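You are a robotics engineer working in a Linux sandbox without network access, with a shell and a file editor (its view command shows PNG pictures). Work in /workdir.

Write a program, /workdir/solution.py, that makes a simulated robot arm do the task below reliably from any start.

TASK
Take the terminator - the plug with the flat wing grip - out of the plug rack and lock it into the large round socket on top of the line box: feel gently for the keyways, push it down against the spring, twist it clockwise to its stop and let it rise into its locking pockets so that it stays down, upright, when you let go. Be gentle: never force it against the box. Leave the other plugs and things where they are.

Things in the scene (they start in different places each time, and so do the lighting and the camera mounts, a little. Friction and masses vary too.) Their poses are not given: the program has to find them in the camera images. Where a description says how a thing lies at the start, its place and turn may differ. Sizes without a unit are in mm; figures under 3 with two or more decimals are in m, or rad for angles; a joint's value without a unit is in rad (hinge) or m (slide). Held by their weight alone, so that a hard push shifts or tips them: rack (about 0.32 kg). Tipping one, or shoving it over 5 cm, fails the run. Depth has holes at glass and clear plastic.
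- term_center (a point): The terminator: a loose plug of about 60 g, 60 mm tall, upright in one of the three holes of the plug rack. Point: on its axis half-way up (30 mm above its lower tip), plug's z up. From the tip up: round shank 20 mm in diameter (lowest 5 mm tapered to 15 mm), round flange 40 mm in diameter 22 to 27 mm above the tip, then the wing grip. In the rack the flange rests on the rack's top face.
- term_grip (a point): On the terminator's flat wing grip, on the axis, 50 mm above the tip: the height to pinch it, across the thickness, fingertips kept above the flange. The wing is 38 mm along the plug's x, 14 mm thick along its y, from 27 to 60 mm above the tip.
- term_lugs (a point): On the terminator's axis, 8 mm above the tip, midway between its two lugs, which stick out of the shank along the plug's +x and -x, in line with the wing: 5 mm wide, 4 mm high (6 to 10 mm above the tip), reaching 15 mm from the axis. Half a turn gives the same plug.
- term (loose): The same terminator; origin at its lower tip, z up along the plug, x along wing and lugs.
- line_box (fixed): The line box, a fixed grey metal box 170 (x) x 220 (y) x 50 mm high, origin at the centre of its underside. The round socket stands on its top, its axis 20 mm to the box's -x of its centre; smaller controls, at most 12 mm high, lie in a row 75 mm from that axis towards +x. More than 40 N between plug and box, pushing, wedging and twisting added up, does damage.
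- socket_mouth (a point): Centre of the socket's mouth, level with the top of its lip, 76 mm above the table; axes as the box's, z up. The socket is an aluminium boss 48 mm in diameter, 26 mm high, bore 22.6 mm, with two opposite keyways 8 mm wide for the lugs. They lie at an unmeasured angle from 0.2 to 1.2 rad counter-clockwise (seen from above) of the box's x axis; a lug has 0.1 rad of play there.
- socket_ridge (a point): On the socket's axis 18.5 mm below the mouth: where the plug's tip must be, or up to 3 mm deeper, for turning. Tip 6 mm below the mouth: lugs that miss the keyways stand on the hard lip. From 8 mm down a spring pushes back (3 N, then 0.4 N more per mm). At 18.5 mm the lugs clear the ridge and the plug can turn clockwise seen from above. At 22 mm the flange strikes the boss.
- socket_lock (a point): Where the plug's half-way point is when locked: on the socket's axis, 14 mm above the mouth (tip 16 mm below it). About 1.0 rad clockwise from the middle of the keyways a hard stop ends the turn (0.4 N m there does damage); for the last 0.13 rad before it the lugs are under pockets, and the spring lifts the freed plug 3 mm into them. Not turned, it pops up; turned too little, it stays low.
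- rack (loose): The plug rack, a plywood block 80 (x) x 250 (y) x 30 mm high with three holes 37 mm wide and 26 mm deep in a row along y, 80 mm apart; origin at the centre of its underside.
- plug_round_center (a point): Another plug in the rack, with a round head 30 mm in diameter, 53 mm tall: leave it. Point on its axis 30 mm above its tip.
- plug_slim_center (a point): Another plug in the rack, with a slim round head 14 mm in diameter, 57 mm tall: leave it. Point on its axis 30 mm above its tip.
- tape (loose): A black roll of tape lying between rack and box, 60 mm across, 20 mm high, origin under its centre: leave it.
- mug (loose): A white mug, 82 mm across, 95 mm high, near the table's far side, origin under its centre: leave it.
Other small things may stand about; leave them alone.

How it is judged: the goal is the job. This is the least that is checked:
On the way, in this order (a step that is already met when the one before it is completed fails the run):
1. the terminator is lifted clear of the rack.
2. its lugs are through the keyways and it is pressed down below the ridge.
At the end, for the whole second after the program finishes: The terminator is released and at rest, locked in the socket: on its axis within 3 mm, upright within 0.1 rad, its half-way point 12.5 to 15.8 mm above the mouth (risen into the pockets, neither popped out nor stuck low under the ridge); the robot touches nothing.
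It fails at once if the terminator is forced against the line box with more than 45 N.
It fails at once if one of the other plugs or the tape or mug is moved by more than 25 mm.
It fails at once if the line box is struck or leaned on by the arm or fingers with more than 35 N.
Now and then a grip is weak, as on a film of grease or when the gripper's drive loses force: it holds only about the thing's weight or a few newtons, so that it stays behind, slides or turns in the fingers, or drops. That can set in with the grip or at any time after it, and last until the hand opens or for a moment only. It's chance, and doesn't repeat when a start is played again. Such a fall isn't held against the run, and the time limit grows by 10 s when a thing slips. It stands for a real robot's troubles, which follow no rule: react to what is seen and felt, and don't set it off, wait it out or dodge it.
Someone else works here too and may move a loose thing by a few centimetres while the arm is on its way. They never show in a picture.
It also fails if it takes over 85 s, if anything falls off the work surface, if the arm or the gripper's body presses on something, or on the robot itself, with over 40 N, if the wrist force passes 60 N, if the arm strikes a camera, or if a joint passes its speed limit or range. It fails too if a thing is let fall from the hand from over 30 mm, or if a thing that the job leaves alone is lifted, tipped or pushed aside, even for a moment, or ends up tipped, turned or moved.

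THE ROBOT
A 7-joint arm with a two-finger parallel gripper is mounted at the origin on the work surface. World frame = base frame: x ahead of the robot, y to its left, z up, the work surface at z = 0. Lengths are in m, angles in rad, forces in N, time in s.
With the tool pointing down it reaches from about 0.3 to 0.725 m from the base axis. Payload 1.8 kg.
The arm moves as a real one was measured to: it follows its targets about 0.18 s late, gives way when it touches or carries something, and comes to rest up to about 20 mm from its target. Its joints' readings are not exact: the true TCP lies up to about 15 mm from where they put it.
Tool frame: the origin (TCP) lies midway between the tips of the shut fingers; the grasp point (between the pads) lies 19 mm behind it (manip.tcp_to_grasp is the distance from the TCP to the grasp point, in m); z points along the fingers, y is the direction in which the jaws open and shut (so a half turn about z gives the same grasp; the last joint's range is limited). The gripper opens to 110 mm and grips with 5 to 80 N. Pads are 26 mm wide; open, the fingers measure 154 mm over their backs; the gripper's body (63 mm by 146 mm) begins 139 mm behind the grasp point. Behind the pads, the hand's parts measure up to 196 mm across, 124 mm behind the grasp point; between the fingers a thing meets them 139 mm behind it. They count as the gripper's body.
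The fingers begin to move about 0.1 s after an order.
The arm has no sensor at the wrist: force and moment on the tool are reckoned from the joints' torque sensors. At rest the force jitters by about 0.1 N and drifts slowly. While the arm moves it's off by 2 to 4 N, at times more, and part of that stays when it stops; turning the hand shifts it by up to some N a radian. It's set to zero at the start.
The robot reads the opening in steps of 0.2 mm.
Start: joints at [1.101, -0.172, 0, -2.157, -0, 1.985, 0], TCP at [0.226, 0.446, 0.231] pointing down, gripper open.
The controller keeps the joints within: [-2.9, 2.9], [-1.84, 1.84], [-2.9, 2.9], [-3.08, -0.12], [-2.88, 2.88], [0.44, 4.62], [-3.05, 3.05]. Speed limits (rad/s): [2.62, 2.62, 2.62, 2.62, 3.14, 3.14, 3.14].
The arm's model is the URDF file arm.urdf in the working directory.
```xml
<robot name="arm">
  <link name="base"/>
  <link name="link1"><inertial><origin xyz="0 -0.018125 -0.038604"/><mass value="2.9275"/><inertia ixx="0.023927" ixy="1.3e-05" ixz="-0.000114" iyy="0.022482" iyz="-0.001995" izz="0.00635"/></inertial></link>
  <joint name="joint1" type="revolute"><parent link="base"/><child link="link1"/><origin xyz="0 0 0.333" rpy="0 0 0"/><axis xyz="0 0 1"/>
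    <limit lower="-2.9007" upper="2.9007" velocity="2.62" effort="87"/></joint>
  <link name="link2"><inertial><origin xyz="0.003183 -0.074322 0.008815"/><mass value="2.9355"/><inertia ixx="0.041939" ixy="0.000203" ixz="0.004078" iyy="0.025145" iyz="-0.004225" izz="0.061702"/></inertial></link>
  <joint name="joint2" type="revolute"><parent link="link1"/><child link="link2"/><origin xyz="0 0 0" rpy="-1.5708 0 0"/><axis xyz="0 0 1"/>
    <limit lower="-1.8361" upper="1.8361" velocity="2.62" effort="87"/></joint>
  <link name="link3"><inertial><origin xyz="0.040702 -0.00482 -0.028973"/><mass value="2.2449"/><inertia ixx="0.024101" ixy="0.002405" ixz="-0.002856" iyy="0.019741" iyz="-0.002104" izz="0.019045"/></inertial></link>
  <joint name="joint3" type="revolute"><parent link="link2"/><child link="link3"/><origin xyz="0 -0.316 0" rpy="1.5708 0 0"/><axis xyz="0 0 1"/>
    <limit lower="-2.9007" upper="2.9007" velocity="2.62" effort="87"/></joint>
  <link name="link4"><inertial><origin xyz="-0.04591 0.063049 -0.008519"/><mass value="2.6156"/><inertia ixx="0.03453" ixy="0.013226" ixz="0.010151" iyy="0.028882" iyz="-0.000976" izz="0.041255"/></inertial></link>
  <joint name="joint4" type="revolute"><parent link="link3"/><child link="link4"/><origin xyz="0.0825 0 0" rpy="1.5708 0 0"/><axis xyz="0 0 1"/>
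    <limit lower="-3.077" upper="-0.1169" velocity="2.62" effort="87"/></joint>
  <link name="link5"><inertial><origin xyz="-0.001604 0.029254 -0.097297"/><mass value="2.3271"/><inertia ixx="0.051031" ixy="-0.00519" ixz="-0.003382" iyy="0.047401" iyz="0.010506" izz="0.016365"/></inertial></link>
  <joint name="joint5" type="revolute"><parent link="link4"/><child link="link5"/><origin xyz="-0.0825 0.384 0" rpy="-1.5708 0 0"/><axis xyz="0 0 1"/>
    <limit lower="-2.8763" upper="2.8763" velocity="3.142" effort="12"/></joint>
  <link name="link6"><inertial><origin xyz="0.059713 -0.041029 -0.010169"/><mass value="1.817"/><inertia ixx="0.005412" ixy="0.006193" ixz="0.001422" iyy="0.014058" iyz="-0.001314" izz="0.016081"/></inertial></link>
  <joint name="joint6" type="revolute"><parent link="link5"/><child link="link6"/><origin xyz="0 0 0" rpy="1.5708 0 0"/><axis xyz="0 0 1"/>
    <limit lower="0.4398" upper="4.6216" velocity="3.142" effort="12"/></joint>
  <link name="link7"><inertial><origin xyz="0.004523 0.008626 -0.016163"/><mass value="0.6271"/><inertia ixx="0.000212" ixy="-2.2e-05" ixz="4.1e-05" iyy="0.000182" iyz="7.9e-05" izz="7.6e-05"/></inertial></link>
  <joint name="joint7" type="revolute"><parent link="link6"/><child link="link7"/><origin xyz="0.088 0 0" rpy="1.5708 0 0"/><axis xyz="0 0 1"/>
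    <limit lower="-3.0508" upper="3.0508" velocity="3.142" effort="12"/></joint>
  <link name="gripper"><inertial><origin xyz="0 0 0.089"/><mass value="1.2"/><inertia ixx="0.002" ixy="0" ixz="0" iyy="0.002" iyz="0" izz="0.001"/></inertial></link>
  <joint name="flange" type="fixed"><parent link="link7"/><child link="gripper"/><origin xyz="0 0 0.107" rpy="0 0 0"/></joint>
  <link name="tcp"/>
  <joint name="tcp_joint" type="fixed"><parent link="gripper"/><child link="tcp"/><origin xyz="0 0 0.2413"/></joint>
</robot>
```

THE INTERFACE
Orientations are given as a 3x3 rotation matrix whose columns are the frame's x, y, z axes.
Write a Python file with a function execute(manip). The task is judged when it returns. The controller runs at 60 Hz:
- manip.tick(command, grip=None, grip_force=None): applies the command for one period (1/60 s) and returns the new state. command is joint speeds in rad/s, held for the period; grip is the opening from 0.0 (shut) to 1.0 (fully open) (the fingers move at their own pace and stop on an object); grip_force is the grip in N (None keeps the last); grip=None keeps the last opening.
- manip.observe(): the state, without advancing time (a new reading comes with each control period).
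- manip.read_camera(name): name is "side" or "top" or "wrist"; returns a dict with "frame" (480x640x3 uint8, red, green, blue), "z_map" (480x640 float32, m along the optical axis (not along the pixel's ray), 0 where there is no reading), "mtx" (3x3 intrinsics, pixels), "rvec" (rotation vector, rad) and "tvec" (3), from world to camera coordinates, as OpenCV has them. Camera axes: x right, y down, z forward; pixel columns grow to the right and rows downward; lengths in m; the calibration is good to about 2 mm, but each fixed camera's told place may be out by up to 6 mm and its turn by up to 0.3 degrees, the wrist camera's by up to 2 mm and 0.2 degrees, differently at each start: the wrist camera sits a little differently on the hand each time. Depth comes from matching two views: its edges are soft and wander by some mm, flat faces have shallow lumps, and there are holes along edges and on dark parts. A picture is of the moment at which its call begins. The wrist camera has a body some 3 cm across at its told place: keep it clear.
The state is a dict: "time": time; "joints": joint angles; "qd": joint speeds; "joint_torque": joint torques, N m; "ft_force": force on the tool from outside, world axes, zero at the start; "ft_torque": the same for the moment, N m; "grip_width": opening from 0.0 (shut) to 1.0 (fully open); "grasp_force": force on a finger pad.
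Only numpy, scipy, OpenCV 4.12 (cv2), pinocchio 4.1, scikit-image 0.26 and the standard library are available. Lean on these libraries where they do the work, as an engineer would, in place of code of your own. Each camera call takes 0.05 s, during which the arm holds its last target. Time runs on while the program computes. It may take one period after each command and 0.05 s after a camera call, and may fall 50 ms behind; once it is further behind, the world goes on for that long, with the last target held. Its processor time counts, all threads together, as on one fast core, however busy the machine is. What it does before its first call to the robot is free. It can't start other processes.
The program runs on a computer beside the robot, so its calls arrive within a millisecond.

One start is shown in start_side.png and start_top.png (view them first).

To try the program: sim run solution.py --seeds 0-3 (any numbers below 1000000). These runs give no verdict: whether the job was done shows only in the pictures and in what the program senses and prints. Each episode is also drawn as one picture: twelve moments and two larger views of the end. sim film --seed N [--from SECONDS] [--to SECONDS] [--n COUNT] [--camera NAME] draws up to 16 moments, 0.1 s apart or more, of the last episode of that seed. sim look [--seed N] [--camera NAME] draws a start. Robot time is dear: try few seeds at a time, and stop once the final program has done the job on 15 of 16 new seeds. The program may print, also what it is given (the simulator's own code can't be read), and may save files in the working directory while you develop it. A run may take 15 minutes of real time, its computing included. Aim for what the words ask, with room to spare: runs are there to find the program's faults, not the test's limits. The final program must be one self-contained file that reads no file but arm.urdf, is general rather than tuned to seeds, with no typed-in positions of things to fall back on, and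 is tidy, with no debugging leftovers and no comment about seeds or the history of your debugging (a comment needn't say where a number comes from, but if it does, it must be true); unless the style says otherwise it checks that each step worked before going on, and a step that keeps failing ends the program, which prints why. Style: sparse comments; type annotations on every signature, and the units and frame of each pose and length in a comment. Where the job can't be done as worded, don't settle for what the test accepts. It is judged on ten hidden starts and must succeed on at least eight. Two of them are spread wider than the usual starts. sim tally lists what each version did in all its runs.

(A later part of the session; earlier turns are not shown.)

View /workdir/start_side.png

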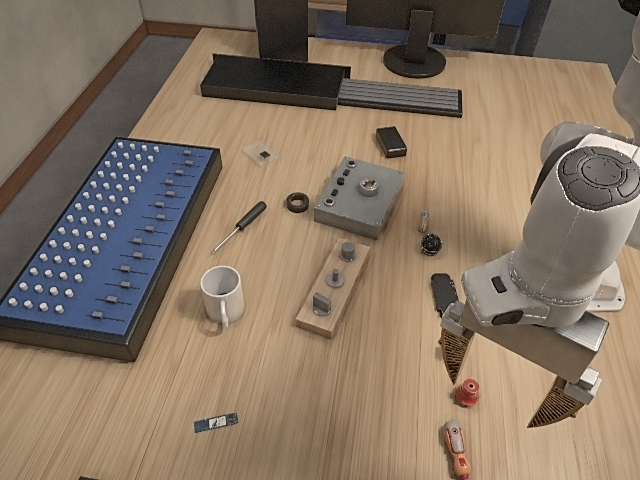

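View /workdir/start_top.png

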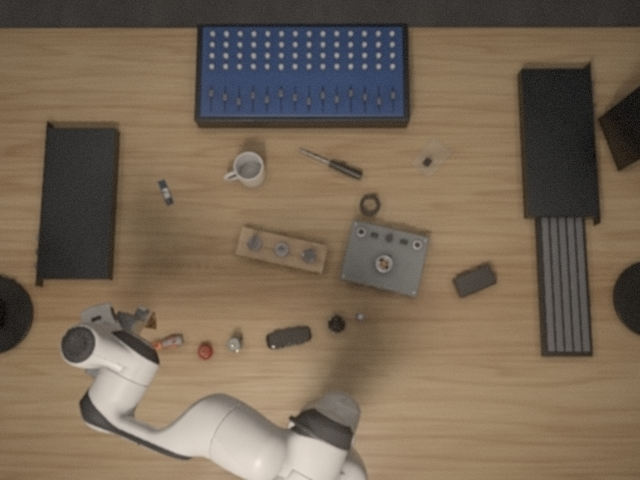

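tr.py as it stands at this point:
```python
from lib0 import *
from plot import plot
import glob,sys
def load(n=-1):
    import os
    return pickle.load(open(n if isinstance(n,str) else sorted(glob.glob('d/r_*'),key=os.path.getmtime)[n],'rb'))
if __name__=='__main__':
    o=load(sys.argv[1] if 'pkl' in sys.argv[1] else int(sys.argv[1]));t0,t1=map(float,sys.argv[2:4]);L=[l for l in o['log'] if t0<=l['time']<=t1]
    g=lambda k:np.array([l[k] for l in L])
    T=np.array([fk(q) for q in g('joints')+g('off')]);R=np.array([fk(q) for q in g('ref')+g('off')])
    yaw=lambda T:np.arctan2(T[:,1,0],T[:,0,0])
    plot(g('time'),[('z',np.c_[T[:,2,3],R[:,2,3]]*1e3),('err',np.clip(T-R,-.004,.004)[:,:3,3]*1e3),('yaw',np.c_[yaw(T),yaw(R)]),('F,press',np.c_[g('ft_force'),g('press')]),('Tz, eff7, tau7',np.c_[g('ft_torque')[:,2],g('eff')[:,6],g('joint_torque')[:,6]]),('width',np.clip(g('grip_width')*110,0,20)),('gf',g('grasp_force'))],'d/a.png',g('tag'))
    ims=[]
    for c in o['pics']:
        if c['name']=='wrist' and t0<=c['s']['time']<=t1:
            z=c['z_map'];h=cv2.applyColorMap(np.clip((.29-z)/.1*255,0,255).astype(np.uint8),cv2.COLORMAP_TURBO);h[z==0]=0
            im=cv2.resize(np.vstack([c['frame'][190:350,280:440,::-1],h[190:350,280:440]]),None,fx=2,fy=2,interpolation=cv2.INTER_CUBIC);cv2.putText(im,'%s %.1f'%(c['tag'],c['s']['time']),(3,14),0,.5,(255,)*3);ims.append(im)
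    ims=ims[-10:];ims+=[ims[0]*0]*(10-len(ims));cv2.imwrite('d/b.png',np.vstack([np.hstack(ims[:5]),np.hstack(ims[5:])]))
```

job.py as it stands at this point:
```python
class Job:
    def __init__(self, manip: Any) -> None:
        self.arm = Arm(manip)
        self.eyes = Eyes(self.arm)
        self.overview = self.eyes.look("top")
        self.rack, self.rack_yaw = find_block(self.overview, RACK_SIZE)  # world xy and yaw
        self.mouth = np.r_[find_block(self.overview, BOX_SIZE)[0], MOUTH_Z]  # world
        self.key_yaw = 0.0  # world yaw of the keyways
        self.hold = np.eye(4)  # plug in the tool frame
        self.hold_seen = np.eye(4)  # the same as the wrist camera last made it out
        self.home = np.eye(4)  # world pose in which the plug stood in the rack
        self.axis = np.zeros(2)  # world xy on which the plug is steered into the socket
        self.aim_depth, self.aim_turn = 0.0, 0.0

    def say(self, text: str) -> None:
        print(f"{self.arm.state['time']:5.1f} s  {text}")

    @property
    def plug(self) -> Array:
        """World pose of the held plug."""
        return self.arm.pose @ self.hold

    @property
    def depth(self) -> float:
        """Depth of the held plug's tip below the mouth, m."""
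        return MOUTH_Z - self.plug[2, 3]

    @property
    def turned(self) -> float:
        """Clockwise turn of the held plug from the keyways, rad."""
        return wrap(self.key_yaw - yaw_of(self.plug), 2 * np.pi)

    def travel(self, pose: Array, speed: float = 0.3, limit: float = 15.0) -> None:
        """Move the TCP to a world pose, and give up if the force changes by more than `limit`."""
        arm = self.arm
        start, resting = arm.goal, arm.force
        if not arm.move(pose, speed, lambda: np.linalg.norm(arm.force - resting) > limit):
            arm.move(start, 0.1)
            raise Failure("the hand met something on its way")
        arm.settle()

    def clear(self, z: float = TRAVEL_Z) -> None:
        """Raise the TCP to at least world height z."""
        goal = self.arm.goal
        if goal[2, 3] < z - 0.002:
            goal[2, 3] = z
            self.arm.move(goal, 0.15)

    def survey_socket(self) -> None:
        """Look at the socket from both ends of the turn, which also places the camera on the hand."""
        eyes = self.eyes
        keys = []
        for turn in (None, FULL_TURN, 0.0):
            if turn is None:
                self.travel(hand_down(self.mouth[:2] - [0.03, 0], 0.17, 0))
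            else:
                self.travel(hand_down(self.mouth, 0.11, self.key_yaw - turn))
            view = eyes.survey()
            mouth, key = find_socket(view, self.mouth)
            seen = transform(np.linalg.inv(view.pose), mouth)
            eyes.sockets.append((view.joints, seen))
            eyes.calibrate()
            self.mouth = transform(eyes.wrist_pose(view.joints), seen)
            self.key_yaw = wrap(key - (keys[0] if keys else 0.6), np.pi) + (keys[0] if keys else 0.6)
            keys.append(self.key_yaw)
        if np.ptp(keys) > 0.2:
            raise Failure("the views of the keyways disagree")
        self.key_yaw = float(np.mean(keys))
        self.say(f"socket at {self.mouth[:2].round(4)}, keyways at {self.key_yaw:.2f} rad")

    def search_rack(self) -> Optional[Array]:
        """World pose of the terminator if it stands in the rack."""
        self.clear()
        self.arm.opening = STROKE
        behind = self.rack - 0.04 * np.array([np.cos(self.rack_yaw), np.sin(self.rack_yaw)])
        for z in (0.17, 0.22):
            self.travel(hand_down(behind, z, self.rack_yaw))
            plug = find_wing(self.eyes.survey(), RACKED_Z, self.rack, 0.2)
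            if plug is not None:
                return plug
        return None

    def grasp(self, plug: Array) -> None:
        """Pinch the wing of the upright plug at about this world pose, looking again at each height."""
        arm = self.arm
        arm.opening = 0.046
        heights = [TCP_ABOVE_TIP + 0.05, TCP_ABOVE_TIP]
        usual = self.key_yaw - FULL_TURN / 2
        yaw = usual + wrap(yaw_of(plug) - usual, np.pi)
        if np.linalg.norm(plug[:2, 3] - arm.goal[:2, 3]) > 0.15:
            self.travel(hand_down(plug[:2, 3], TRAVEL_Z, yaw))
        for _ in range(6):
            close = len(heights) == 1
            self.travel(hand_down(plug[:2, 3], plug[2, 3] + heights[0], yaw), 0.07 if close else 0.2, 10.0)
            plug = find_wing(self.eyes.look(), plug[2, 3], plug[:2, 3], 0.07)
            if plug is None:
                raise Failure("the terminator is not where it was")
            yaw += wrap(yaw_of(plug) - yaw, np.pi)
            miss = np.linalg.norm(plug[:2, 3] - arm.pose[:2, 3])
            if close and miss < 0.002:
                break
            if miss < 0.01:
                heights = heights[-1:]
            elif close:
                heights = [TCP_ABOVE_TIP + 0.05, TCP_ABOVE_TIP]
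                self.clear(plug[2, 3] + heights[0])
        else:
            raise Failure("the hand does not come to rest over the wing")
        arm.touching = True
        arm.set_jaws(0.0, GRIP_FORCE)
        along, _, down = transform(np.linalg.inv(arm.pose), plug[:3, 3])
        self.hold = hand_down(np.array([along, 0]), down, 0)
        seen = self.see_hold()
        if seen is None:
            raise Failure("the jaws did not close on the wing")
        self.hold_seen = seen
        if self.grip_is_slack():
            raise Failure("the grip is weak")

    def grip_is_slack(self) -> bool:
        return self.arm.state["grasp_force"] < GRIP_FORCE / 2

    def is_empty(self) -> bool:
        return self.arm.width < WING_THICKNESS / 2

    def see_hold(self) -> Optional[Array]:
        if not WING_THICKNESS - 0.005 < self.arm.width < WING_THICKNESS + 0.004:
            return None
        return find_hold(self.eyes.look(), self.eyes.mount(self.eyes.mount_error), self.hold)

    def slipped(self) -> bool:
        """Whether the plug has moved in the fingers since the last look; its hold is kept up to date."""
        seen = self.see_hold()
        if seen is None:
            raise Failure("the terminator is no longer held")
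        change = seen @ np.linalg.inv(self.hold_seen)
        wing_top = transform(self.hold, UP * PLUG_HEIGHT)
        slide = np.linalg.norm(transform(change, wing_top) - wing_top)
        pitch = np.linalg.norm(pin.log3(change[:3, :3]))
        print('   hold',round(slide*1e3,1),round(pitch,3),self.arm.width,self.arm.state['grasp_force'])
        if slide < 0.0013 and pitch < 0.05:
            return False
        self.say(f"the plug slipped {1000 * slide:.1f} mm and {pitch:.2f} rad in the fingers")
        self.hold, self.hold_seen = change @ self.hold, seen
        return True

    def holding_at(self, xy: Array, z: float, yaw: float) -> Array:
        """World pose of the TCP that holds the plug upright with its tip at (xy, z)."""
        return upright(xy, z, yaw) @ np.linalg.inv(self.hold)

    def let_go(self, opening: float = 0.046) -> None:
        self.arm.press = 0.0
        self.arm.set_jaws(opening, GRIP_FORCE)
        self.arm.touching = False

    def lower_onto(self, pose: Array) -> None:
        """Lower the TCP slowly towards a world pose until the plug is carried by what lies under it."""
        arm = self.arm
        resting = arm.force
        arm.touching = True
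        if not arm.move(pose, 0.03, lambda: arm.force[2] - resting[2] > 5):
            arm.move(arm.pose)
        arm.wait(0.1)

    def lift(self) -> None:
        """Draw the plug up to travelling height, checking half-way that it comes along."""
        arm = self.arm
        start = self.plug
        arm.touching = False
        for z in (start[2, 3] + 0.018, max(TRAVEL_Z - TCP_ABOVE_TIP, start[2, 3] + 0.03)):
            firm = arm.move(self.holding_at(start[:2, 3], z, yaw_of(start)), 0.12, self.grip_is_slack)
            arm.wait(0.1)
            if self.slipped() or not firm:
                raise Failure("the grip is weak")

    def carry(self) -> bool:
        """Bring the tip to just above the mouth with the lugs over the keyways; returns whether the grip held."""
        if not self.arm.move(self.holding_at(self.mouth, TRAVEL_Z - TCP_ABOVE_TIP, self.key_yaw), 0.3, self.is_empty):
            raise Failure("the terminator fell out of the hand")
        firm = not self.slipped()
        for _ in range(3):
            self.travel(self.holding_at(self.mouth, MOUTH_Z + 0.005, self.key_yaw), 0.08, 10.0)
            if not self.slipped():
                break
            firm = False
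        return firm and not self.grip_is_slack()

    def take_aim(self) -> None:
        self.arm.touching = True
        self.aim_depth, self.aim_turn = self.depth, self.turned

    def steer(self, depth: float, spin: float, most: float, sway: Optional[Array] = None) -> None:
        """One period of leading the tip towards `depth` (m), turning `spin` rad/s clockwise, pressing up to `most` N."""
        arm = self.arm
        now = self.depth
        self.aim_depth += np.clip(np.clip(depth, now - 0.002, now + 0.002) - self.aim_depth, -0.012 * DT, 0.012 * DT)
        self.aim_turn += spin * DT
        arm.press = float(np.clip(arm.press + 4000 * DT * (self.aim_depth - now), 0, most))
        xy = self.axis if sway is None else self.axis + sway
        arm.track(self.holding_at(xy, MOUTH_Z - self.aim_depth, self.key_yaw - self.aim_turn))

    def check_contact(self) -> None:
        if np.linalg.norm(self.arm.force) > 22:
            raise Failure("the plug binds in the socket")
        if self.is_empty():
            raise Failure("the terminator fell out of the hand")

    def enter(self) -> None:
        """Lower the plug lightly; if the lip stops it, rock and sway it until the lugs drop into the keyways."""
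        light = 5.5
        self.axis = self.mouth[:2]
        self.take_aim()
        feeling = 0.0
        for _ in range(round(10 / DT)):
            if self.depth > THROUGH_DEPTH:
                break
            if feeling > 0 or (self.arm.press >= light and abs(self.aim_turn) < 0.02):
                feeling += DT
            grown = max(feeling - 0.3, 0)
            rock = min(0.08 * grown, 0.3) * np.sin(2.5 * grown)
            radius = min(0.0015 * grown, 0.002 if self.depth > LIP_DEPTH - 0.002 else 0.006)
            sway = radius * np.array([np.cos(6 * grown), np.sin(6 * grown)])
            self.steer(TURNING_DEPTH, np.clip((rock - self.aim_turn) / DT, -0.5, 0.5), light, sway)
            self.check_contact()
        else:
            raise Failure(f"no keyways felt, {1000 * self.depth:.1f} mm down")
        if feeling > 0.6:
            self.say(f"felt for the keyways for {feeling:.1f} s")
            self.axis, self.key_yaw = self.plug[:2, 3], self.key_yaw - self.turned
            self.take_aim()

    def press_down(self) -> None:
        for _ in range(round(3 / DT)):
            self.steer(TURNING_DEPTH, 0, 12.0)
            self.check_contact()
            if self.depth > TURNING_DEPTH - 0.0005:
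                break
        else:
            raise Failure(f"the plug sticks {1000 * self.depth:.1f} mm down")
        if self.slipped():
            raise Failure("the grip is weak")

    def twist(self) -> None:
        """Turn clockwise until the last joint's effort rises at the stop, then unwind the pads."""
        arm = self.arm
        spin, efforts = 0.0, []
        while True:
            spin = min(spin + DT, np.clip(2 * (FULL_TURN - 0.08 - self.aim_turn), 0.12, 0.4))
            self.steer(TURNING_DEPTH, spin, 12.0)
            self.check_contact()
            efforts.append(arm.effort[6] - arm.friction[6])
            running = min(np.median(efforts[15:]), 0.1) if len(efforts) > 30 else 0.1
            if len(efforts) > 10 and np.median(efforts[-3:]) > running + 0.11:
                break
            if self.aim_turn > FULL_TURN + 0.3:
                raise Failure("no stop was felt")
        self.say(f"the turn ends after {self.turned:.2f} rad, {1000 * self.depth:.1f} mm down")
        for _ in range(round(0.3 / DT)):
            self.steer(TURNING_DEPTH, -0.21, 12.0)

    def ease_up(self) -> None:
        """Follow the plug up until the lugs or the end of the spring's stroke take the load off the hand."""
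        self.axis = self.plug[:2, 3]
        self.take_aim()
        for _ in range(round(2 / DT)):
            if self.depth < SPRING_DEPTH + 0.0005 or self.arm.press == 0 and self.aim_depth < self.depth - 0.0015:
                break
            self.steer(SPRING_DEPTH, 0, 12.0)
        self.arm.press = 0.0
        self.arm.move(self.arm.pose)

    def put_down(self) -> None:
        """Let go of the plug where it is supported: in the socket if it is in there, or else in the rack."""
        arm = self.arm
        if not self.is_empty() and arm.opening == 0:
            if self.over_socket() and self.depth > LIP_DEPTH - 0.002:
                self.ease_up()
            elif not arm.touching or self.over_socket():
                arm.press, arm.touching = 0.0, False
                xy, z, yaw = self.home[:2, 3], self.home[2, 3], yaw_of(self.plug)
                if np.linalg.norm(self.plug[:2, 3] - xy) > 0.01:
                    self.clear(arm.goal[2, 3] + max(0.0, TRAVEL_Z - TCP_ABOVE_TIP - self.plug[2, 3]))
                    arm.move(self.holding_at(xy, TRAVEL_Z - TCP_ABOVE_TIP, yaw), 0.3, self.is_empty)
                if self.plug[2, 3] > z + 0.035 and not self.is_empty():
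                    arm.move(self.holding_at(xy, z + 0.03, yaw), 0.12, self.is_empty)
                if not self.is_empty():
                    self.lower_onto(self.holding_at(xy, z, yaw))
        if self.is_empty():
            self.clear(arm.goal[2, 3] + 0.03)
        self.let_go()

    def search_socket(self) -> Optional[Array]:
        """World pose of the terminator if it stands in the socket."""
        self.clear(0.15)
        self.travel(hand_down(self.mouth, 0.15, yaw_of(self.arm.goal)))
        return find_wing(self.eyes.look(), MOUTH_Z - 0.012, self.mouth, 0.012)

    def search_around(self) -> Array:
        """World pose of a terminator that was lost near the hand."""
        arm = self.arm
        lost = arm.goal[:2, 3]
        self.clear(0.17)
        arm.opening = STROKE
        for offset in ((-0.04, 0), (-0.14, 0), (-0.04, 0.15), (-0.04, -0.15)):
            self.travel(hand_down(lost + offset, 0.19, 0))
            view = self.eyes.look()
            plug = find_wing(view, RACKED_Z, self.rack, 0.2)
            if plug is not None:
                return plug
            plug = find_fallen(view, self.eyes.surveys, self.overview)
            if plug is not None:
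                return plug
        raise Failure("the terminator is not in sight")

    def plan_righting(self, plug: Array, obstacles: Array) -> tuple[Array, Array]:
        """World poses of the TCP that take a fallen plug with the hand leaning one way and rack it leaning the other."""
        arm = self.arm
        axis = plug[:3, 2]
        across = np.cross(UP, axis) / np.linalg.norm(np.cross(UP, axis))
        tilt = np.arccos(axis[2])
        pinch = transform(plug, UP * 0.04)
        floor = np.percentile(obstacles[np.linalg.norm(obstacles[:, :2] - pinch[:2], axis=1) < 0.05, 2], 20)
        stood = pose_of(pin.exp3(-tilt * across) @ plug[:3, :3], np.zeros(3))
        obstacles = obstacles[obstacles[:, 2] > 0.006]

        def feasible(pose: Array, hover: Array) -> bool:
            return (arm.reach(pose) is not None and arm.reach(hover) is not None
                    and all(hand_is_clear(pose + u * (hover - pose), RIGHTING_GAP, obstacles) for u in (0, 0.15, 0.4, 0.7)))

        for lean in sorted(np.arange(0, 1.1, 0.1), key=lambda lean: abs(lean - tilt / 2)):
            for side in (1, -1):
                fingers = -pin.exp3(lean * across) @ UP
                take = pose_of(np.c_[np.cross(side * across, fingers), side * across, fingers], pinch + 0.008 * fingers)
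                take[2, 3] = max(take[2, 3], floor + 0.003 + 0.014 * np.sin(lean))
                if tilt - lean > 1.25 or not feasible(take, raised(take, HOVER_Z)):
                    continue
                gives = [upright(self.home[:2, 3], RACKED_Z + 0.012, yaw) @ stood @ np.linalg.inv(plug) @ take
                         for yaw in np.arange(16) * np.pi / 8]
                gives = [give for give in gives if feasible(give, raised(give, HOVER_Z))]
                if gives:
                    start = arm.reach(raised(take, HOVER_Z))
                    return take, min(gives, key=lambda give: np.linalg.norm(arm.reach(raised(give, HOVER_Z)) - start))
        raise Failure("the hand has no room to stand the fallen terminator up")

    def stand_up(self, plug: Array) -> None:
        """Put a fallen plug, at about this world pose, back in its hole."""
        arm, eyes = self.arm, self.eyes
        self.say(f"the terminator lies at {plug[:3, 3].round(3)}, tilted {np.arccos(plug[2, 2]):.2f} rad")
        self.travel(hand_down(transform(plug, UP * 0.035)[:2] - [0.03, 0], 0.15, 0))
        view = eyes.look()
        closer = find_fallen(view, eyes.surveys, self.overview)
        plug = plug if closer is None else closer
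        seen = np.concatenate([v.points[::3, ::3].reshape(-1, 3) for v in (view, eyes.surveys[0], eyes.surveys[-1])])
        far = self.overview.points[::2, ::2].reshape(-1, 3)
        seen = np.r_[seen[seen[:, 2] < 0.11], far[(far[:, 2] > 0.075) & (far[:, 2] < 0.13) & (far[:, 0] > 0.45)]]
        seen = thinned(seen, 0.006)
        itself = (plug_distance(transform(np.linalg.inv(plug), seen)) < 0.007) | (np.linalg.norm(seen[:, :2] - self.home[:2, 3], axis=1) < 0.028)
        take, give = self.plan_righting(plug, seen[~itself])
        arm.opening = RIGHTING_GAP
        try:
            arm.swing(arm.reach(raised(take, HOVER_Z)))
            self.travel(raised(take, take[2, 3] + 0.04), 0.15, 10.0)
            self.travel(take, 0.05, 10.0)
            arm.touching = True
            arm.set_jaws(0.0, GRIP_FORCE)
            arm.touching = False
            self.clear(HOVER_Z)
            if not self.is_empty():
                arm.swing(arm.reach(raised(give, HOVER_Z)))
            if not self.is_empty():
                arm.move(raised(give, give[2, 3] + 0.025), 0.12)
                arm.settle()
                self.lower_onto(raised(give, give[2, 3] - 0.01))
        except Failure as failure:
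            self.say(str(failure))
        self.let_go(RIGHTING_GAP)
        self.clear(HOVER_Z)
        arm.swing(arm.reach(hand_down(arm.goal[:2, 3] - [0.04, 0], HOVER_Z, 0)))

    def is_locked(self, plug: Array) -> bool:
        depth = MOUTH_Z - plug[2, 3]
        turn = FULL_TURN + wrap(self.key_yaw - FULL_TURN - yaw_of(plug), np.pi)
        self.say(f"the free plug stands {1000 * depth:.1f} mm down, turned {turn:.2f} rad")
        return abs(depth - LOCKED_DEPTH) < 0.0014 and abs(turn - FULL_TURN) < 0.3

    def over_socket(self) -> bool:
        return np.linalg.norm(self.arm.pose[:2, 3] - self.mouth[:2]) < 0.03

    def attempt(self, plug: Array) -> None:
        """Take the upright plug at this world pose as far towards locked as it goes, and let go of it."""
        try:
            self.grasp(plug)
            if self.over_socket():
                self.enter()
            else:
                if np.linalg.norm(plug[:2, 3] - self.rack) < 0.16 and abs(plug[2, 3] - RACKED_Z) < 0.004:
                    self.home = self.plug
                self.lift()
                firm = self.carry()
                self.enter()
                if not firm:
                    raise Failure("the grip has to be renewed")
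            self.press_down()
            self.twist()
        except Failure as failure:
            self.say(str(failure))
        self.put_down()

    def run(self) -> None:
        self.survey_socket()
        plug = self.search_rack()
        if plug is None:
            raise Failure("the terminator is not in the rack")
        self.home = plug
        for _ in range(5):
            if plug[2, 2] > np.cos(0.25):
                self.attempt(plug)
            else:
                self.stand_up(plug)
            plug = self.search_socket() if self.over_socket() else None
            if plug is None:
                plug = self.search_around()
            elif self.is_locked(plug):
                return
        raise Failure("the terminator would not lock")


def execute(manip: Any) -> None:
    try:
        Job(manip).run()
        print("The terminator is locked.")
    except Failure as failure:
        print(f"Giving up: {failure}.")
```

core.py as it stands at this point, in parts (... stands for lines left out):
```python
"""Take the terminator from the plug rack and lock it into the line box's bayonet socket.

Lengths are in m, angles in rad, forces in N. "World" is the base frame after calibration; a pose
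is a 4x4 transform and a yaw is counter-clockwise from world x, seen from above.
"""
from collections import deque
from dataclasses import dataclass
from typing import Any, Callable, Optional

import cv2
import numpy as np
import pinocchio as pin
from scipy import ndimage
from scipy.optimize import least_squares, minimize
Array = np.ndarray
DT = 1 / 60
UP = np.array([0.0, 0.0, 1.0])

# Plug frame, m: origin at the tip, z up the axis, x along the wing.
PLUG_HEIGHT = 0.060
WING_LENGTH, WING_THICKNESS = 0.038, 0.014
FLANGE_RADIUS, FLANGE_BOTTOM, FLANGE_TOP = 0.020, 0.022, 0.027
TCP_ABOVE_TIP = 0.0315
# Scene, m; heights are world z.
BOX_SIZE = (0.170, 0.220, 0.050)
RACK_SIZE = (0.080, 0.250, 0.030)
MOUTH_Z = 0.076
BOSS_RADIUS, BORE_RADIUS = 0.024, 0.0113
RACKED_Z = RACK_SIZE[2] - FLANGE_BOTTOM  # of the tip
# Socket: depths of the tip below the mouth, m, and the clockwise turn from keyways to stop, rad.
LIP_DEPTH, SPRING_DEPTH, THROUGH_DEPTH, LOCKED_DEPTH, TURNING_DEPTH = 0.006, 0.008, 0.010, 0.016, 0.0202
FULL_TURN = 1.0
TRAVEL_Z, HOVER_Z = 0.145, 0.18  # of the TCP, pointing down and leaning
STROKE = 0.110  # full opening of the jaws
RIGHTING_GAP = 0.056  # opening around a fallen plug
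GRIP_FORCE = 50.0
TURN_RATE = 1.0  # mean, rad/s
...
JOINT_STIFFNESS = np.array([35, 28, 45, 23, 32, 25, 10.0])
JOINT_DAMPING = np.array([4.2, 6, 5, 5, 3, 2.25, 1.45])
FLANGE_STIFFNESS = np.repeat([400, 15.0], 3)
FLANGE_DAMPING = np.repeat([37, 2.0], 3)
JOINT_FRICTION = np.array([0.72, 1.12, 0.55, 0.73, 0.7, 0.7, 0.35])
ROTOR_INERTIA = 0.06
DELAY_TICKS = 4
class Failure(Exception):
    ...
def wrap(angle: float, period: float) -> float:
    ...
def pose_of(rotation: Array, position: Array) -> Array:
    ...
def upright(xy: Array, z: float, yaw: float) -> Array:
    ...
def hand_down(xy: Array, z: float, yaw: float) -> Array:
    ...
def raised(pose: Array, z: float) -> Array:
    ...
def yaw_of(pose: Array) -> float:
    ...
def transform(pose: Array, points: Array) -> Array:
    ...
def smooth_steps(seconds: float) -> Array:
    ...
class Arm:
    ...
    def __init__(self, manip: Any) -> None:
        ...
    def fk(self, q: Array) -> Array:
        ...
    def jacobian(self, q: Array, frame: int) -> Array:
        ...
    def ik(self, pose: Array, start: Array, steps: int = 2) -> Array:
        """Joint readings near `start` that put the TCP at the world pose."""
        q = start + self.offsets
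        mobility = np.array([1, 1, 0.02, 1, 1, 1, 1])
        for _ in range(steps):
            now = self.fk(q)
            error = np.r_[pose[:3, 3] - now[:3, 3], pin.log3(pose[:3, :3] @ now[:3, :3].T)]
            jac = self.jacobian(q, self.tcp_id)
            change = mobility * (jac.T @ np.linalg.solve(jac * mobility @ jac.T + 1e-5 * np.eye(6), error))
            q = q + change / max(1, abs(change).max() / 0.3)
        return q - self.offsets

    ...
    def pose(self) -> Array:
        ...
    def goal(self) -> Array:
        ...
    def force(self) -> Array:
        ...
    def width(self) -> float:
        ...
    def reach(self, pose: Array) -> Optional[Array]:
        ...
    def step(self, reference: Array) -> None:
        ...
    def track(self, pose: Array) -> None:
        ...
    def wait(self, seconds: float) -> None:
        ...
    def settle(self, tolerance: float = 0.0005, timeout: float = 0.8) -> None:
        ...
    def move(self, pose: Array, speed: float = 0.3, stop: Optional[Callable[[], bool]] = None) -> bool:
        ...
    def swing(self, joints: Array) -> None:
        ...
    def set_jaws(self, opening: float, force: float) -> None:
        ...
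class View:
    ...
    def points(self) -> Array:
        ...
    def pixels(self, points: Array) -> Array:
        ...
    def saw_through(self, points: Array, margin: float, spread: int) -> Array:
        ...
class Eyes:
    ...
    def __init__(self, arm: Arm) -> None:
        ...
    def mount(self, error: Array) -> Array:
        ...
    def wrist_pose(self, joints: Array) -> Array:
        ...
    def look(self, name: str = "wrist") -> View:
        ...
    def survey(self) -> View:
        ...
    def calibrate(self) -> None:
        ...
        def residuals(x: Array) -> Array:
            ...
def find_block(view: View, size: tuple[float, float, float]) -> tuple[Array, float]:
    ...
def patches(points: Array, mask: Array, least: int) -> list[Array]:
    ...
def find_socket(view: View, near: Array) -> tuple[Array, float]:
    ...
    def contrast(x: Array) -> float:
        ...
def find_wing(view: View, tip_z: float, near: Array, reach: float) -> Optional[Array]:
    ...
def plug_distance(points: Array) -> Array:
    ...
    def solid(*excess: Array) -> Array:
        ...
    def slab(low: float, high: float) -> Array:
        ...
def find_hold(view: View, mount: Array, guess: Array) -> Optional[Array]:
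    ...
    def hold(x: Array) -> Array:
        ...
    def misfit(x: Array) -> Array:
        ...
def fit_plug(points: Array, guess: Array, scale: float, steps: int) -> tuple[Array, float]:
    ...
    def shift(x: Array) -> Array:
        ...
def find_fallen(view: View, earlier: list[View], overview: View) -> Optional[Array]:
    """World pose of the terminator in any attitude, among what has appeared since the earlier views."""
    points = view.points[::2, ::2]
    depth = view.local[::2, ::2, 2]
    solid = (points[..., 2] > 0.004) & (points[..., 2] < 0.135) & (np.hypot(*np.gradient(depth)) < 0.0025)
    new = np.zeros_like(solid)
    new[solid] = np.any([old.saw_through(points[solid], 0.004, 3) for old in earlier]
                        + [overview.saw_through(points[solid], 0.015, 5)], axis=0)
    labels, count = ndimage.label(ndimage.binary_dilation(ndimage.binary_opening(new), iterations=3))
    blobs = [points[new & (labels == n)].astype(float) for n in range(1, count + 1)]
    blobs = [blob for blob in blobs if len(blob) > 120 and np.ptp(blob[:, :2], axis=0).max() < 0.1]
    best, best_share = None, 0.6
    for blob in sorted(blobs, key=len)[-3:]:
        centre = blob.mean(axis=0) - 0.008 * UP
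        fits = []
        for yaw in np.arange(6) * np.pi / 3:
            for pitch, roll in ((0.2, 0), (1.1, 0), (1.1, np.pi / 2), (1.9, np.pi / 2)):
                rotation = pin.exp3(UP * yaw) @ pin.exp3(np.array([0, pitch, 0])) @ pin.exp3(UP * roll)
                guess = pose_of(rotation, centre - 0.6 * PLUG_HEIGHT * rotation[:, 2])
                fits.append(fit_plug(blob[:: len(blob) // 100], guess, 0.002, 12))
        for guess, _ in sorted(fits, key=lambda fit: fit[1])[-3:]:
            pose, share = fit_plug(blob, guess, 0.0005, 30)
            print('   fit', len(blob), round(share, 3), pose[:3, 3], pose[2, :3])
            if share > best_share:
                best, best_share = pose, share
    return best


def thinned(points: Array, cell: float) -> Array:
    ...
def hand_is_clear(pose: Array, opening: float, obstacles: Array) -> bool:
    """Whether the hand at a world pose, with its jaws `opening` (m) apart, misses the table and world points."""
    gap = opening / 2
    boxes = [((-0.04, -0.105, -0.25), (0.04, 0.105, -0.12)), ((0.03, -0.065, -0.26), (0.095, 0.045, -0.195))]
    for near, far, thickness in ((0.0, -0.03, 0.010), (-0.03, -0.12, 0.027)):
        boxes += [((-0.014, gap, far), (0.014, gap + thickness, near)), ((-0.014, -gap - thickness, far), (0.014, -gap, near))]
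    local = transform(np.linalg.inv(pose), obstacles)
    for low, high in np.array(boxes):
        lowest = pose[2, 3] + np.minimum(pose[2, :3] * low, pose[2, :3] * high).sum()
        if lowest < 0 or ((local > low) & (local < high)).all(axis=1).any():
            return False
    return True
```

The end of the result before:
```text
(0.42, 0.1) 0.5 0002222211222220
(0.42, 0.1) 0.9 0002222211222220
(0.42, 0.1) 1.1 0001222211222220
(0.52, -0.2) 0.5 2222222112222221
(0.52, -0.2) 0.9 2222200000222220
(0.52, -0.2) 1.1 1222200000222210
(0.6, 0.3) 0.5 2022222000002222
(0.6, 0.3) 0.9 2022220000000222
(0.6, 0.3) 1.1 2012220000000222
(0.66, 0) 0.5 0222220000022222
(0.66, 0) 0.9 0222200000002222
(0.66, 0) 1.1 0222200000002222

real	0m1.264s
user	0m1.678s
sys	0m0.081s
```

```bash
cd /workdir; sed -i 's/tilt - lean > 1.25/tilt - lean > 1.45/' job.py; cat core.py job.py hook_drop.py harness.py > dev.py; sim run dev.py --seeds 10-12
```

```text
seed 10: ran (22.2 s, 1.17 s of it while the program computed)
  peaks (forces smoothed over 0.04 s; joint_speed as a share of its limit): {'wrist_N': 4.93, 'joint_speed': 0.66}
  printed:
    d/r_24921096670.pkl
      6.6 s  socket at [ 0.5002 -0.2456], keyways at 0.67 rad
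       hold 0.1 0.001 0.011706787330316742 49.99980675351253
       hold 0.3 0.012 0.011706787330316742 49.999754911386844
    INJECT drop 62
     16.0 s  the terminator fell out of the hand
       fit 251 0.564 [0.5306 0.0131 0.0289] [ 0.0488 -0.9976 -0.0489]
       fit 251 0.602 [ 0.6001 -0.0036  0.0269] [ 0.0316  0.9995 -0.0031]
       fit 251 0.615 [ 0.5988 -0.0065  0.0117] [0.0188 0.9996 0.0221]
       fit 412 0.493 [ 0.4637 -0.0549  0.0025] [0.2116 0.8841 0.4166]
       fit 412 0.743 [ 0.5089 -0.0981  0.0283] [ 0.0095  0.9435 -0.3314]
       fit 412 0.843 [ 0.5051 -0.0957  0.0271] [ 0.0163  0.9407 -0.3388]
     18.4 s  the terminator lies at [ 0.505 -0.096  0.027], tilted 1.92 rad
       fit 153 0.785 [0.5549 0.0074 0.0122] [-0.0101  0.9999  0.0099]
       fit 153 0.79 [ 0.5859 -0.0298 -0.    ] [-0.9985 -0.0538  0.0123]
       fit 153 0.789 [ 0.5865 -0.0298 -0.    ] [-0.9982 -0.0593  0.0111]
       fit 183 0.785 [0.5445 0.0588 0.0116] [-0.0187 -0.9994  0.0276]
       fit 183 0.785 [0.5445 0.0588 0.0116] [0.0187 0.9994 0.0276]
       fit 183 0.785 [0.5445 0.0588 0.0116] [0.0187 0.9994 0.0276]
       fit 612 0.523 [ 0.4598 -0.0557  0.0018] [0.2094 0.8836 0.4189]
       fit 612 0.767 [ 0.5075 -0.098   0.0283] [-0.0107  0.9411 -0.338 ]
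       fit 612 0.767 [ 0.5075 -0.098   0.0283] [-0.0107  0.9411 -0.338 ]
    Giving up: the hand has no room to stand the fallen terminator up.
seed 11: ran (22.01 s, 0.59 s of it while the program computed)
  peaks (forces smoothed over 0.04 s; joint_speed as a share of its limit): {'wrist_N': 7.11, 'joint_speed': 0.56}
  printed:
    d/r_24920952586.pkl
      6.7 s  socket at [ 0.441  -0.2938], keyways at 0.54 rad
       hold 0.8 0.037 0.011706787330316742 49.999779201334604
       hold 0.8 0.029 0.011706787330316742 49.99972011830323
    INJECT drop 51
     16.6 s  the terminator fell out of the hand
       fit 434 0.578 [ 0.4904 -0.1109  0.0303] [-0.2357  0.9091 -0.3434]
       fit 434 0.787 [ 0.4672 -0.1048  0.0284] [-0.0079  0.9395 -0.3425]
       fit 434 0.787 [ 0.4672 -0.1048  0.0284] [-0.0079  0.9395 -0.3425]
     18.9 s  the terminator lies at [ 0.467 -0.105  0.028], tilted 1.92 rad
       fit 610 0.594 [ 0.468  -0.1152  0.0446] [-0.0406  0.8975 -0.4392]
       fit 610 0.827 [ 0.4667 -0.1093  0.0269] [-0.0041  0.9365 -0.3505]
       fit 610 0.827 [ 0.4667 -0.1093  0.0269] [-0.006   0.9364 -0.3508]
    Giving up: the hand has no room to stand the fallen terminator up.
seed 12: ran (22.09 s, 0.62 s of it while the program computed)
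  peaks (forces smoothed over 0.04 s; joint_speed as a share of its limit): {'wrist_N': 6.49, 'joint_speed': 0.45}
  printed:
    d/r_24920952587.pkl
      6.2 s  socket at [0.5906 0.2893], keyways at 0.92 rad
       hold 0.4 0.008 0.011706787330316742 50.000060368729464
       hold 0.8 0.033 0.011706787330316742 50.00004970133887
    INJECT drop 59
     16.3 s  the terminator fell out of the hand
       fit 508 0.58 [0.5651 0.165  0.0016] [-0.2237 -0.8875  0.4029]
       fit 508 0.581 [0.5652 0.165  0.0017] [0.2214 0.8885 0.402 ]
       fit 508 0.78 [0.5887 0.1094 0.0267] [-0.0182  0.9391 -0.3432]
     18.9 s  the terminator lies at [0.589 0.109 0.027], tilted 1.92 rad
       fit 645 0.521 [0.5412 0.1433 0.0016] [-0.2084  0.879   0.4288]
       fit 645 0.774 [0.5921 0.1066 0.0291] [-0.0104  0.9351 -0.3542]
       fit 645 0.826 [0.5892 0.1093 0.028 ] [-0.0192  0.9315 -0.3633]
    Giving up: the hand has no room to stand the fallen terminator up.
seed 10 drawn, picture: /workdir/pics/film_12_10.png
seed 11 drawn, picture: /workdir/pics/film_12_11.png
seed 12 drawn, picture: /workdir/pics/film_12_12.png
3 run
```

```bash
cd /workdir; cat > v7.py <<'E'
from tr import *
rows=[]
for f in ['24921096670','24920952586','24920952587']:
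    o=load('d/r_%s.pkl'%f);c=o['pics'][-1];P=cloud(c)
    h=cv2.applyColorMap(np.clip((P[...,2]+.01)/.08*255,0,255).astype(np.uint8),cv2.COLORMAP_TURBO);h[c['z_map']==0]=0
    rows.append(np.hstack([c['frame'][...,::-1],h])[:400])
cv2.imwrite('d/a.png',np.vstack(rows))
E
python3 v7.py
```

View /workdir/d/a.png

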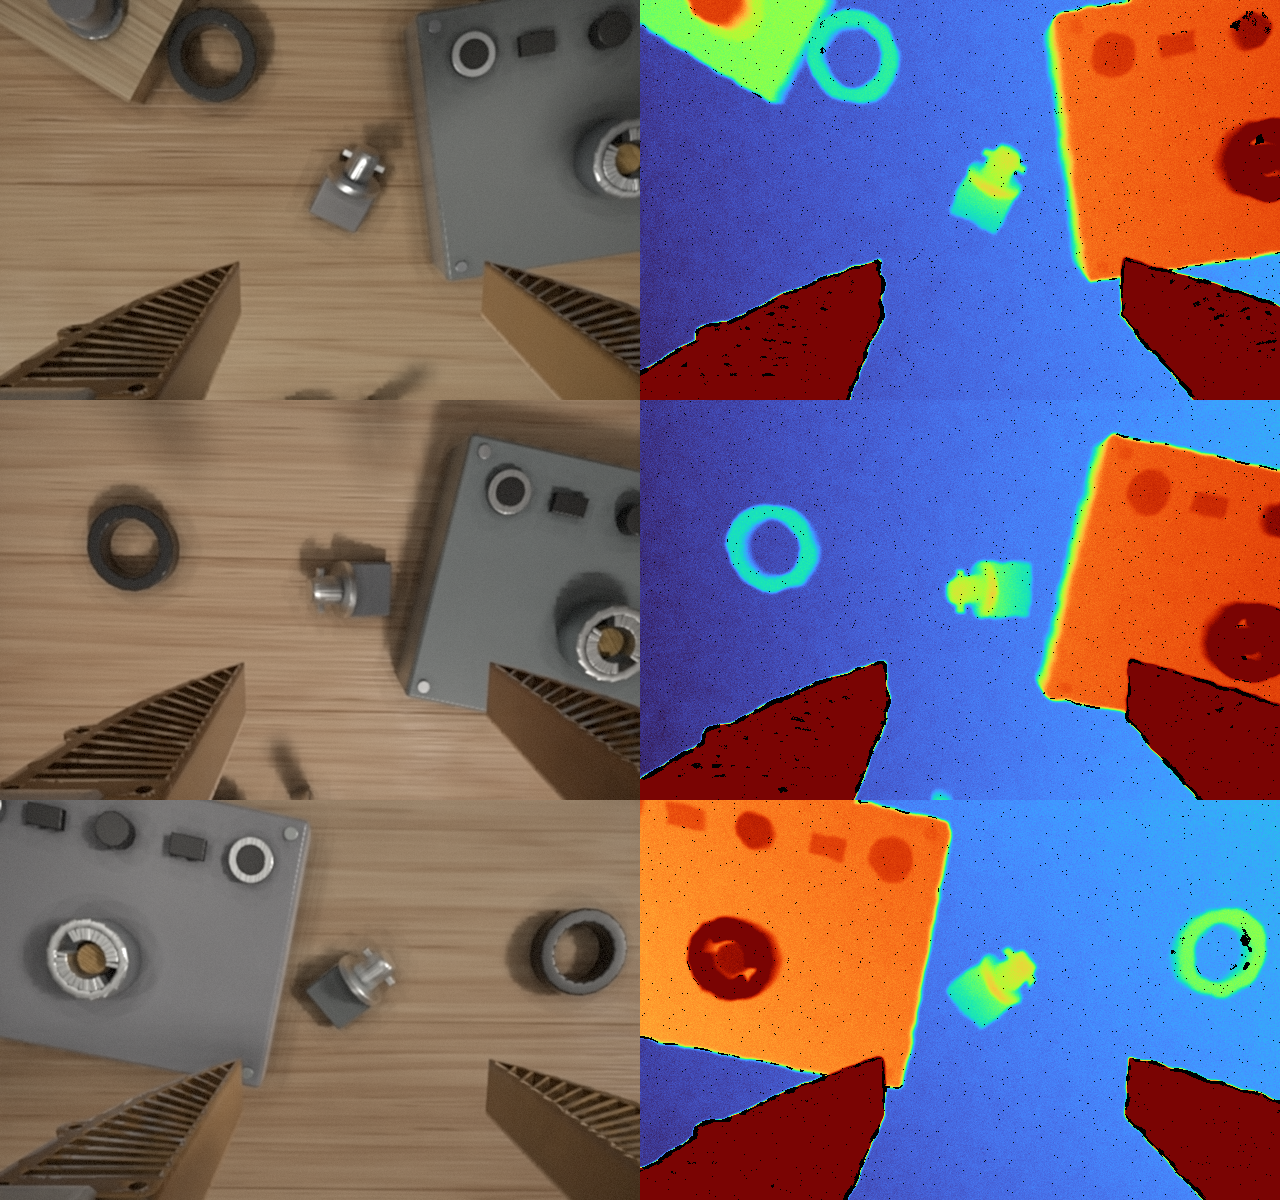

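```bash
cd /workdir; python3 - <<'E'
def rep(a,b):
    global s
    assert a in s,a
    s=s.replace(a,b)
s=open('core.py').read()
rep('''    best, best_share = None, 0.6
''','''    body = np.mgrid[-0.02:0.021:0.004, -0.02:0.021:0.004, 0.002:0.06:0.004].reshape(3, -1).T
    body = body[plug_distance(body) < -0.0005]

    def merit(fit: tuple[Array, float]) -> float:
        """The share of points explained, less a penalty for parts of the plug put where there is none."""
        placed = transform(fit[0], body)
        return fit[1] - 2 * np.mean(view.saw_through(placed, 0.002, 1) | (placed[:, 2] < -0.001))

    best, best_merit = None, 0.55
''')
rep('''sorted(fits, key=lambda fit: fit[1])[-3:]:
            pose, share = fit_plug(blob, guess, 0.0005, 30)
            print('   fit', len(blob), round(share, 3), pose[:3, 3], pose[2, :3])
            if share > best_share:
                best, best_share = pose, share
''','''sorted(fits, key=merit)[-3:]:
            fit = fit_plug(blob, guess, 0.0005, 30)
            print('   fit', len(blob), round(fit[1], 3), round(merit(fit), 3), fit[0][:3, 3], fit[0][2, :3])
            if merit(fit) > best_merit:
                best, best_merit = fit[0], merit(fit)
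''')
rep('if len(blob) > 120 and','if len(blob) > 150 and')
rep('''    local = transform(np.linalg.inv(pose), obstacles)
''','''    local = transform(np.linalg.inv(pose), obstacles)
    local = local[(abs(local[:, 0]) < 0.1) & (local[:, 2] < 0)]
''')
rep('''            now = self.fk(q)
            error = np.r_[pose[:3, 3] - now[:3, 3], pin.log3(pose[:3, :3] @ now[:3, :3].T)]
''','''            now = self.fk(q)
            error = np.r_[pose[:3, 3] - now[:3, 3], pin.log3(pose[:3, :3] @ now[:3, :3].T)]
            if abs(error).max() < 1e-7:
                break
''')
s+='''class Righting:
    """Plans how to take a fallen plug with the hand leaning one way and rack it leaning the other.

    A plan is the world pose of the TCP for taking the plug and the one for giving it up.
    """

    def __init__(self, arm: Arm, scene: Array, hole: Array) -> None:
        self.arm = arm
        self.scene = scene  # world points, without the plug
        self.obstacles = scene[scene[:, 2] > 0.006]
        self.hole = hole  # world xy

    def around(self, xy: Array, radius: float) -> Array:
        """World heights of the scene within `radius` (m) of xy."""
        return self.scene[np.linalg.norm(self.scene[:, :2] - xy[:2], axis=1) < radius, 2]

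    def floor_under(self, plug: Array) -> float:
        heights = self.around(transform(plug, UP * PINCH_ABOVE_TIP), 0.035)
        return float(np.percentile(heights, 30)) if len(heights) else 0.0

    def feasible(self, pose: Array) -> bool:
        return (all(hand_is_clear(raised(pose, pose[2, 3] + up), RIGHTING_GAP, self.obstacles) for up in (0, 0.02, 0.05, 0.09))
                and all(self.arm.reach(p) is not None for p in (pose, raised(pose, HOVER_Z))))

    def takes(self, plug: Array, leans: list[float]) -> Iterator[Array]:
        """Feasible grasps with level jaws, the hand leaning over the wing by one of `leans` (rad)."""
        across = np.cross(UP, plug[:3, 2])
        across /= np.linalg.norm(across)
        pinch, floor = transform(plug, UP * PINCH_ABOVE_TIP), self.floor_under(plug)
        for lean in leans:
            fingers = -pin.exp3(lean * across) @ UP
            for jaws in sorted((across, -across), key=lambda jaws: jaws[1]):
                take = pose_of(np.c_[np.cross(jaws, fingers), jaws, fingers], pinch + 0.008 * fingers)
                take[2, 3] = max(take[2, 3], floor + 0.004 + 0.014 * abs(np.sin(lean)))
                if self.feasible(take):
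                    yield take

    def to_rack(self, plug: Array, most_lean: float) -> Optional[tuple[Array, Array]]:
        tilt = np.arccos(plug[2, 2])
        leans = [lean for lean in np.arange(0, 1.1, 0.1) if tilt - lean < most_lean]
        for take in self.takes(plug, sorted(leans, key=lambda lean: abs(lean - tilt / 2))):
            gives = [upright(self.hole, RACKED_Z + 0.01, yaw) @ np.linalg.inv(plug) @ take for yaw in np.arange(16) * np.pi / 8]
            gives = [give for give in gives if self.feasible(give)]
            if gives:
                start = self.arm.reach(raised(take, HOVER_Z))
                return take, min(gives, key=lambda give: np.linalg.norm(self.arm.reach(raised(give, HOVER_Z)) - start))
        return None

    def to_open_ground(self, plug: Array) -> Optional[tuple[Array, Array]]:
        """A plan that only lays the plug on the table where there is room to right it."""
        take = next(self.takes(plug, [0.0, 0.2, -0.2, 0.4, -0.4, 0.6]), None)
        if take is None:
            return None
        here = upright(transform(plug, UP * PINCH_ABOVE_TIP), self.floor_under(plug), yaw_of(plug[:, 2:]))
        spots = np.mgrid[0.40:0.66:0.03, -0.39:0.4:0.03].reshape(2, -1).T
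        spots = [xy for xy in spots if len(self.around(xy, 0.065)) > 200 and self.around(xy, 0.065).max() < 0.006]
        for xy in sorted(spots, key=lambda xy: np.linalg.norm(xy - here[:2, 3]))[:40]:
            azimuth = np.arctan2(xy[1], xy[0])
            for heading in sorted(azimuth + np.array([-2.2, -1.7, 1.7, 2.2]), key=lambda h: abs(wrap(h - yaw_of(here), 2 * np.pi))):
                carry = upright(xy, 0.005, heading) @ np.linalg.inv(here)
                roomy = len(list(self.takes(carry @ plug, [0.8, 1.0]))) >= 3
                if roomy and self.feasible(carry @ take):
                    return take, carry @ take
        return None


'''
rep('Callable, Optional','Callable, Iterator, Optional')
rep('TCP_ABOVE_TIP = 0.0315\n','TCP_ABOVE_TIP = 0.0315\nPINCH_ABOVE_TIP = 0.040  # on a fallen plug\n')
open('core.py','w').write(s)
s=open('job.py').read()
s=s[:s.index('    def plan_righting')]+'''    def plan_righting(self, plug: Array) -> tuple[Array, Array]:
        views = [self.eyes.look(), self.eyes.surveys[0], self.eyes.surveys[-1]]
        scene = np.concatenate([view.points[::3, ::3].reshape(-1, 3) for view in views])
        tall = self.overview.points[::2, ::2].reshape(-1, 3)
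        tall = tall[(tall[:, 2] > 0.075) & (tall[:, 2] < 0.13) & (tall[:, 0] > 0.45)]
        scene = thinned(np.r_[scene[scene[:, 2] < 0.11], tall], 0.006)
        itself = plug_distance(transform(np.linalg.inv(plug), scene)) < 0.007
        itself |= np.linalg.norm(scene[:, :2] - self.home[:2, 3], axis=1) < 0.028
        righting = Righting(self.arm, scene[~itself], self.home[:2, 3])
        plan = righting.to_rack(plug, 1.3) or righting.to_open_ground(plug)
        if plan is None:
            raise Failure("the hand has no room to pick up the fallen terminator")
        return plan

'''+s[s.index('    def stand_up'):]
a=s.index('        self.travel(hand_down(transform(plug, UP * 0.035)');b=s.index('        arm.opening = RIGHTING_GAP')
s=s[:a]+'        take, give = self.plan_righting(plug)\n'+s[b:]
rep('arm, eyes = self.arm, self.eyes\n        self.say(f"the terminator lies','arm = self.arm\n        self.say(f"the terminator lies')
rep('"""Put a fallen plug, at about this world pose, back in its hole."""','"""Put a fallen plug at this world pose back in its hole or, failing that, on open ground."""')
rep('self.travel(hand_down(lost + offset, 0.19, 0))','self.travel(hand_down(lost + offset, 0.17, 0))')
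open('job.py','w').write(s)
E
cat core.py job.py > full.py; cat > ev2.py <<'E'
from tr import load
import numpy as np,full,ev,time,sys
for f in sys.argv[1:]:
    o=load('d/r_%s.pkl'%f);V=list(ev.views(o,full));e=V[0][2]
    j=full.Job.__new__(full.Job);j.arm=e.arm;j.eyes=e;j.overview=V[0][1];e.surveys=[v for c,v,_ in V if c['tag'] in('survey_socket','search_rack')]
    j.home=full.find_wing(e.surveys[-1],.008,np.zeros(2),9)
    for c,v,_ in V:
        if c['tag'] in('search_around','stand_up'):
            t=time.process_time();p=full.find_fallen(v,e.surveys,j.overview);t1=time.process_time();e.look=lambda:v
            if p is None:continue
            try:
                tk,gv=j.plan_righting(p);print('take',tk[:3,3],tk[:3,2],'give',gv[:3,3],gv[:3,2],j.arm.reach(tk),j.arm.reach(gv))
            except full.Failure as x:print(x)
            print(t1-t,time.process_time()-t1)
E
OMP_NUM_THREADS=1 python3 ev2.py 24921096670 24920952586 24920952587
```

```text
   fit 251 0.507 -0.671 [0.6031 0.0149 0.0106] [0.0156 0.9986 0.0502]
   fit 251 0.562 -0.635 [0.5308 0.0141 0.0116] [-0.0258  0.9994  0.0221]
   fit 251 0.615 -0.621 [ 0.5988 -0.0065  0.0117] [0.0188 0.9996 0.0221]
   fit 412 0.493 0.172 [ 0.4637 -0.0549  0.0025] [0.2116 0.8841 0.4166]
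   fit 412 0.843 0.819 [ 0.5051 -0.0957  0.0271] [ 0.0163  0.9407 -0.3388]
   fit 412 0.743 0.602 [ 0.5089 -0.0981  0.0283] [ 0.0095  0.9434 -0.3314]
the hand has no room to pick up the fallen terminator
0.475638734 0.023190931999999997
   fit 153 0.787 0.549 [0.5924 0.0537 0.0115] [-0.0266  0.9995  0.0173]
   fit 153 0.772 0.208 [0.6308 0.0007 0.0094] [0.0156 0.9973 0.072 ]
   fit 153 0.786 0.43 [0.599  0.0504 0.0116] [-0.0195  0.9996  0.0199]
   fit 183 0.757 -0.299 [ 0.5596 -0.0214  0.0129] [-0.0125  0.9999 -0.0054]
   fit 183 0.746 -0.31 [ 0.5385 -0.0188  0.0107] [0.0363 0.9986 0.0384]
   fit 183 0.748 -0.269 [0.5881 0.0292 0.0134] [ 0.0274  0.9995 -0.0181]
   fit 612 0.523 0.182 [ 0.4598 -0.0557  0.0018] [0.2094 0.8835 0.4189]
   fit 612 0.767 0.66 [ 0.5075 -0.098   0.0283] [-0.0107  0.9411 -0.338 ]
   fit 612 0.767 0.66 [ 0.5075 -0.098   0.0283] [-0.0107  0.9411 -0.338 ]
the hand has no room to pick up the fallen terminator
0.72787574 0.02229683299999996
   fit 434 0.576 0.221 [ 0.4834 -0.1667  0.0018] [-0.2022  0.8907  0.4073]
   fit 434 0.787 0.597 [ 0.4672 -0.1048  0.0284] [-0.0079  0.9395 -0.3425]
   fit 434 0.787 0.597 [ 0.4672 -0.1048  0.0284] [-0.0079  0.9395 -0.3425]
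take [ 0.4633 -0.1422  0.0067] [ 0.  0. -1.] give [ 0.55   -0.12    0.0122] [ 0.  0. -1.] [-0.2928  0.1301 -0.0002 -2.4482 -0.0334  2.5885 -1.759 ] [-0.2098  0.3016 -0.0002 -2.1699 -0.0322  2.4816  0.9473]
0.24141768499999983 0.163816894
   fit 610 0.522 0.152 [ 0.4509 -0.1669  0.0017] [0.2194 0.8857 0.4092]
   fit 610 0.827 0.812 [ 0.4667 -0.1093  0.0269] [-0.0041  0.9365 -0.3505]
   fit 610 0.827 0.812 [ 0.4667 -0.1093  0.0269] [-0.006   0.9364 -0.3508]
take [ 0.4664 -0.1467  0.0049] [ 0.  0. -1.] give [ 0.55   -0.12    0.0105] [ 0.  0. -1.] [-0.2998  0.1444 -0.0002 -2.4341 -0.0333  2.5886 -1.8599] [-0.2098  0.3051 -0.0002 -2.1703 -0.0322  2.4855  1.4472]
0.26593322499999994 0.15695740899999988
   fit 508 0.581 0.245 [0.5652 0.165  0.0017] [0.2214 0.8885 0.402 ]
   fit 508 0.58 0.245 [0.5651 0.165  0.0016] [-0.2236 -0.8875  0.4029]
   fit 508 0.78 0.775 [0.5887 0.1094 0.0267] [-0.0182  0.9391 -0.3432]
the hand has no room to pick up the fallen terminator
0.24370597199999988 0.022921572
   fit 645 0.541 0.23 [0.567  0.164  0.0026] [0.2337 0.8808 0.4119]
   fit 645 0.542 0.22 [0.5679 0.1647 0.0026] [-0.2356 -0.8815  0.4093]
   fit 645 0.826 0.826 [0.5892 0.1093 0.028 ] [-0.0192  0.9315 -0.3633]
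the hand has no room to pick up the fallen terminator
0.25774620199999987 0.0227170619999999
```

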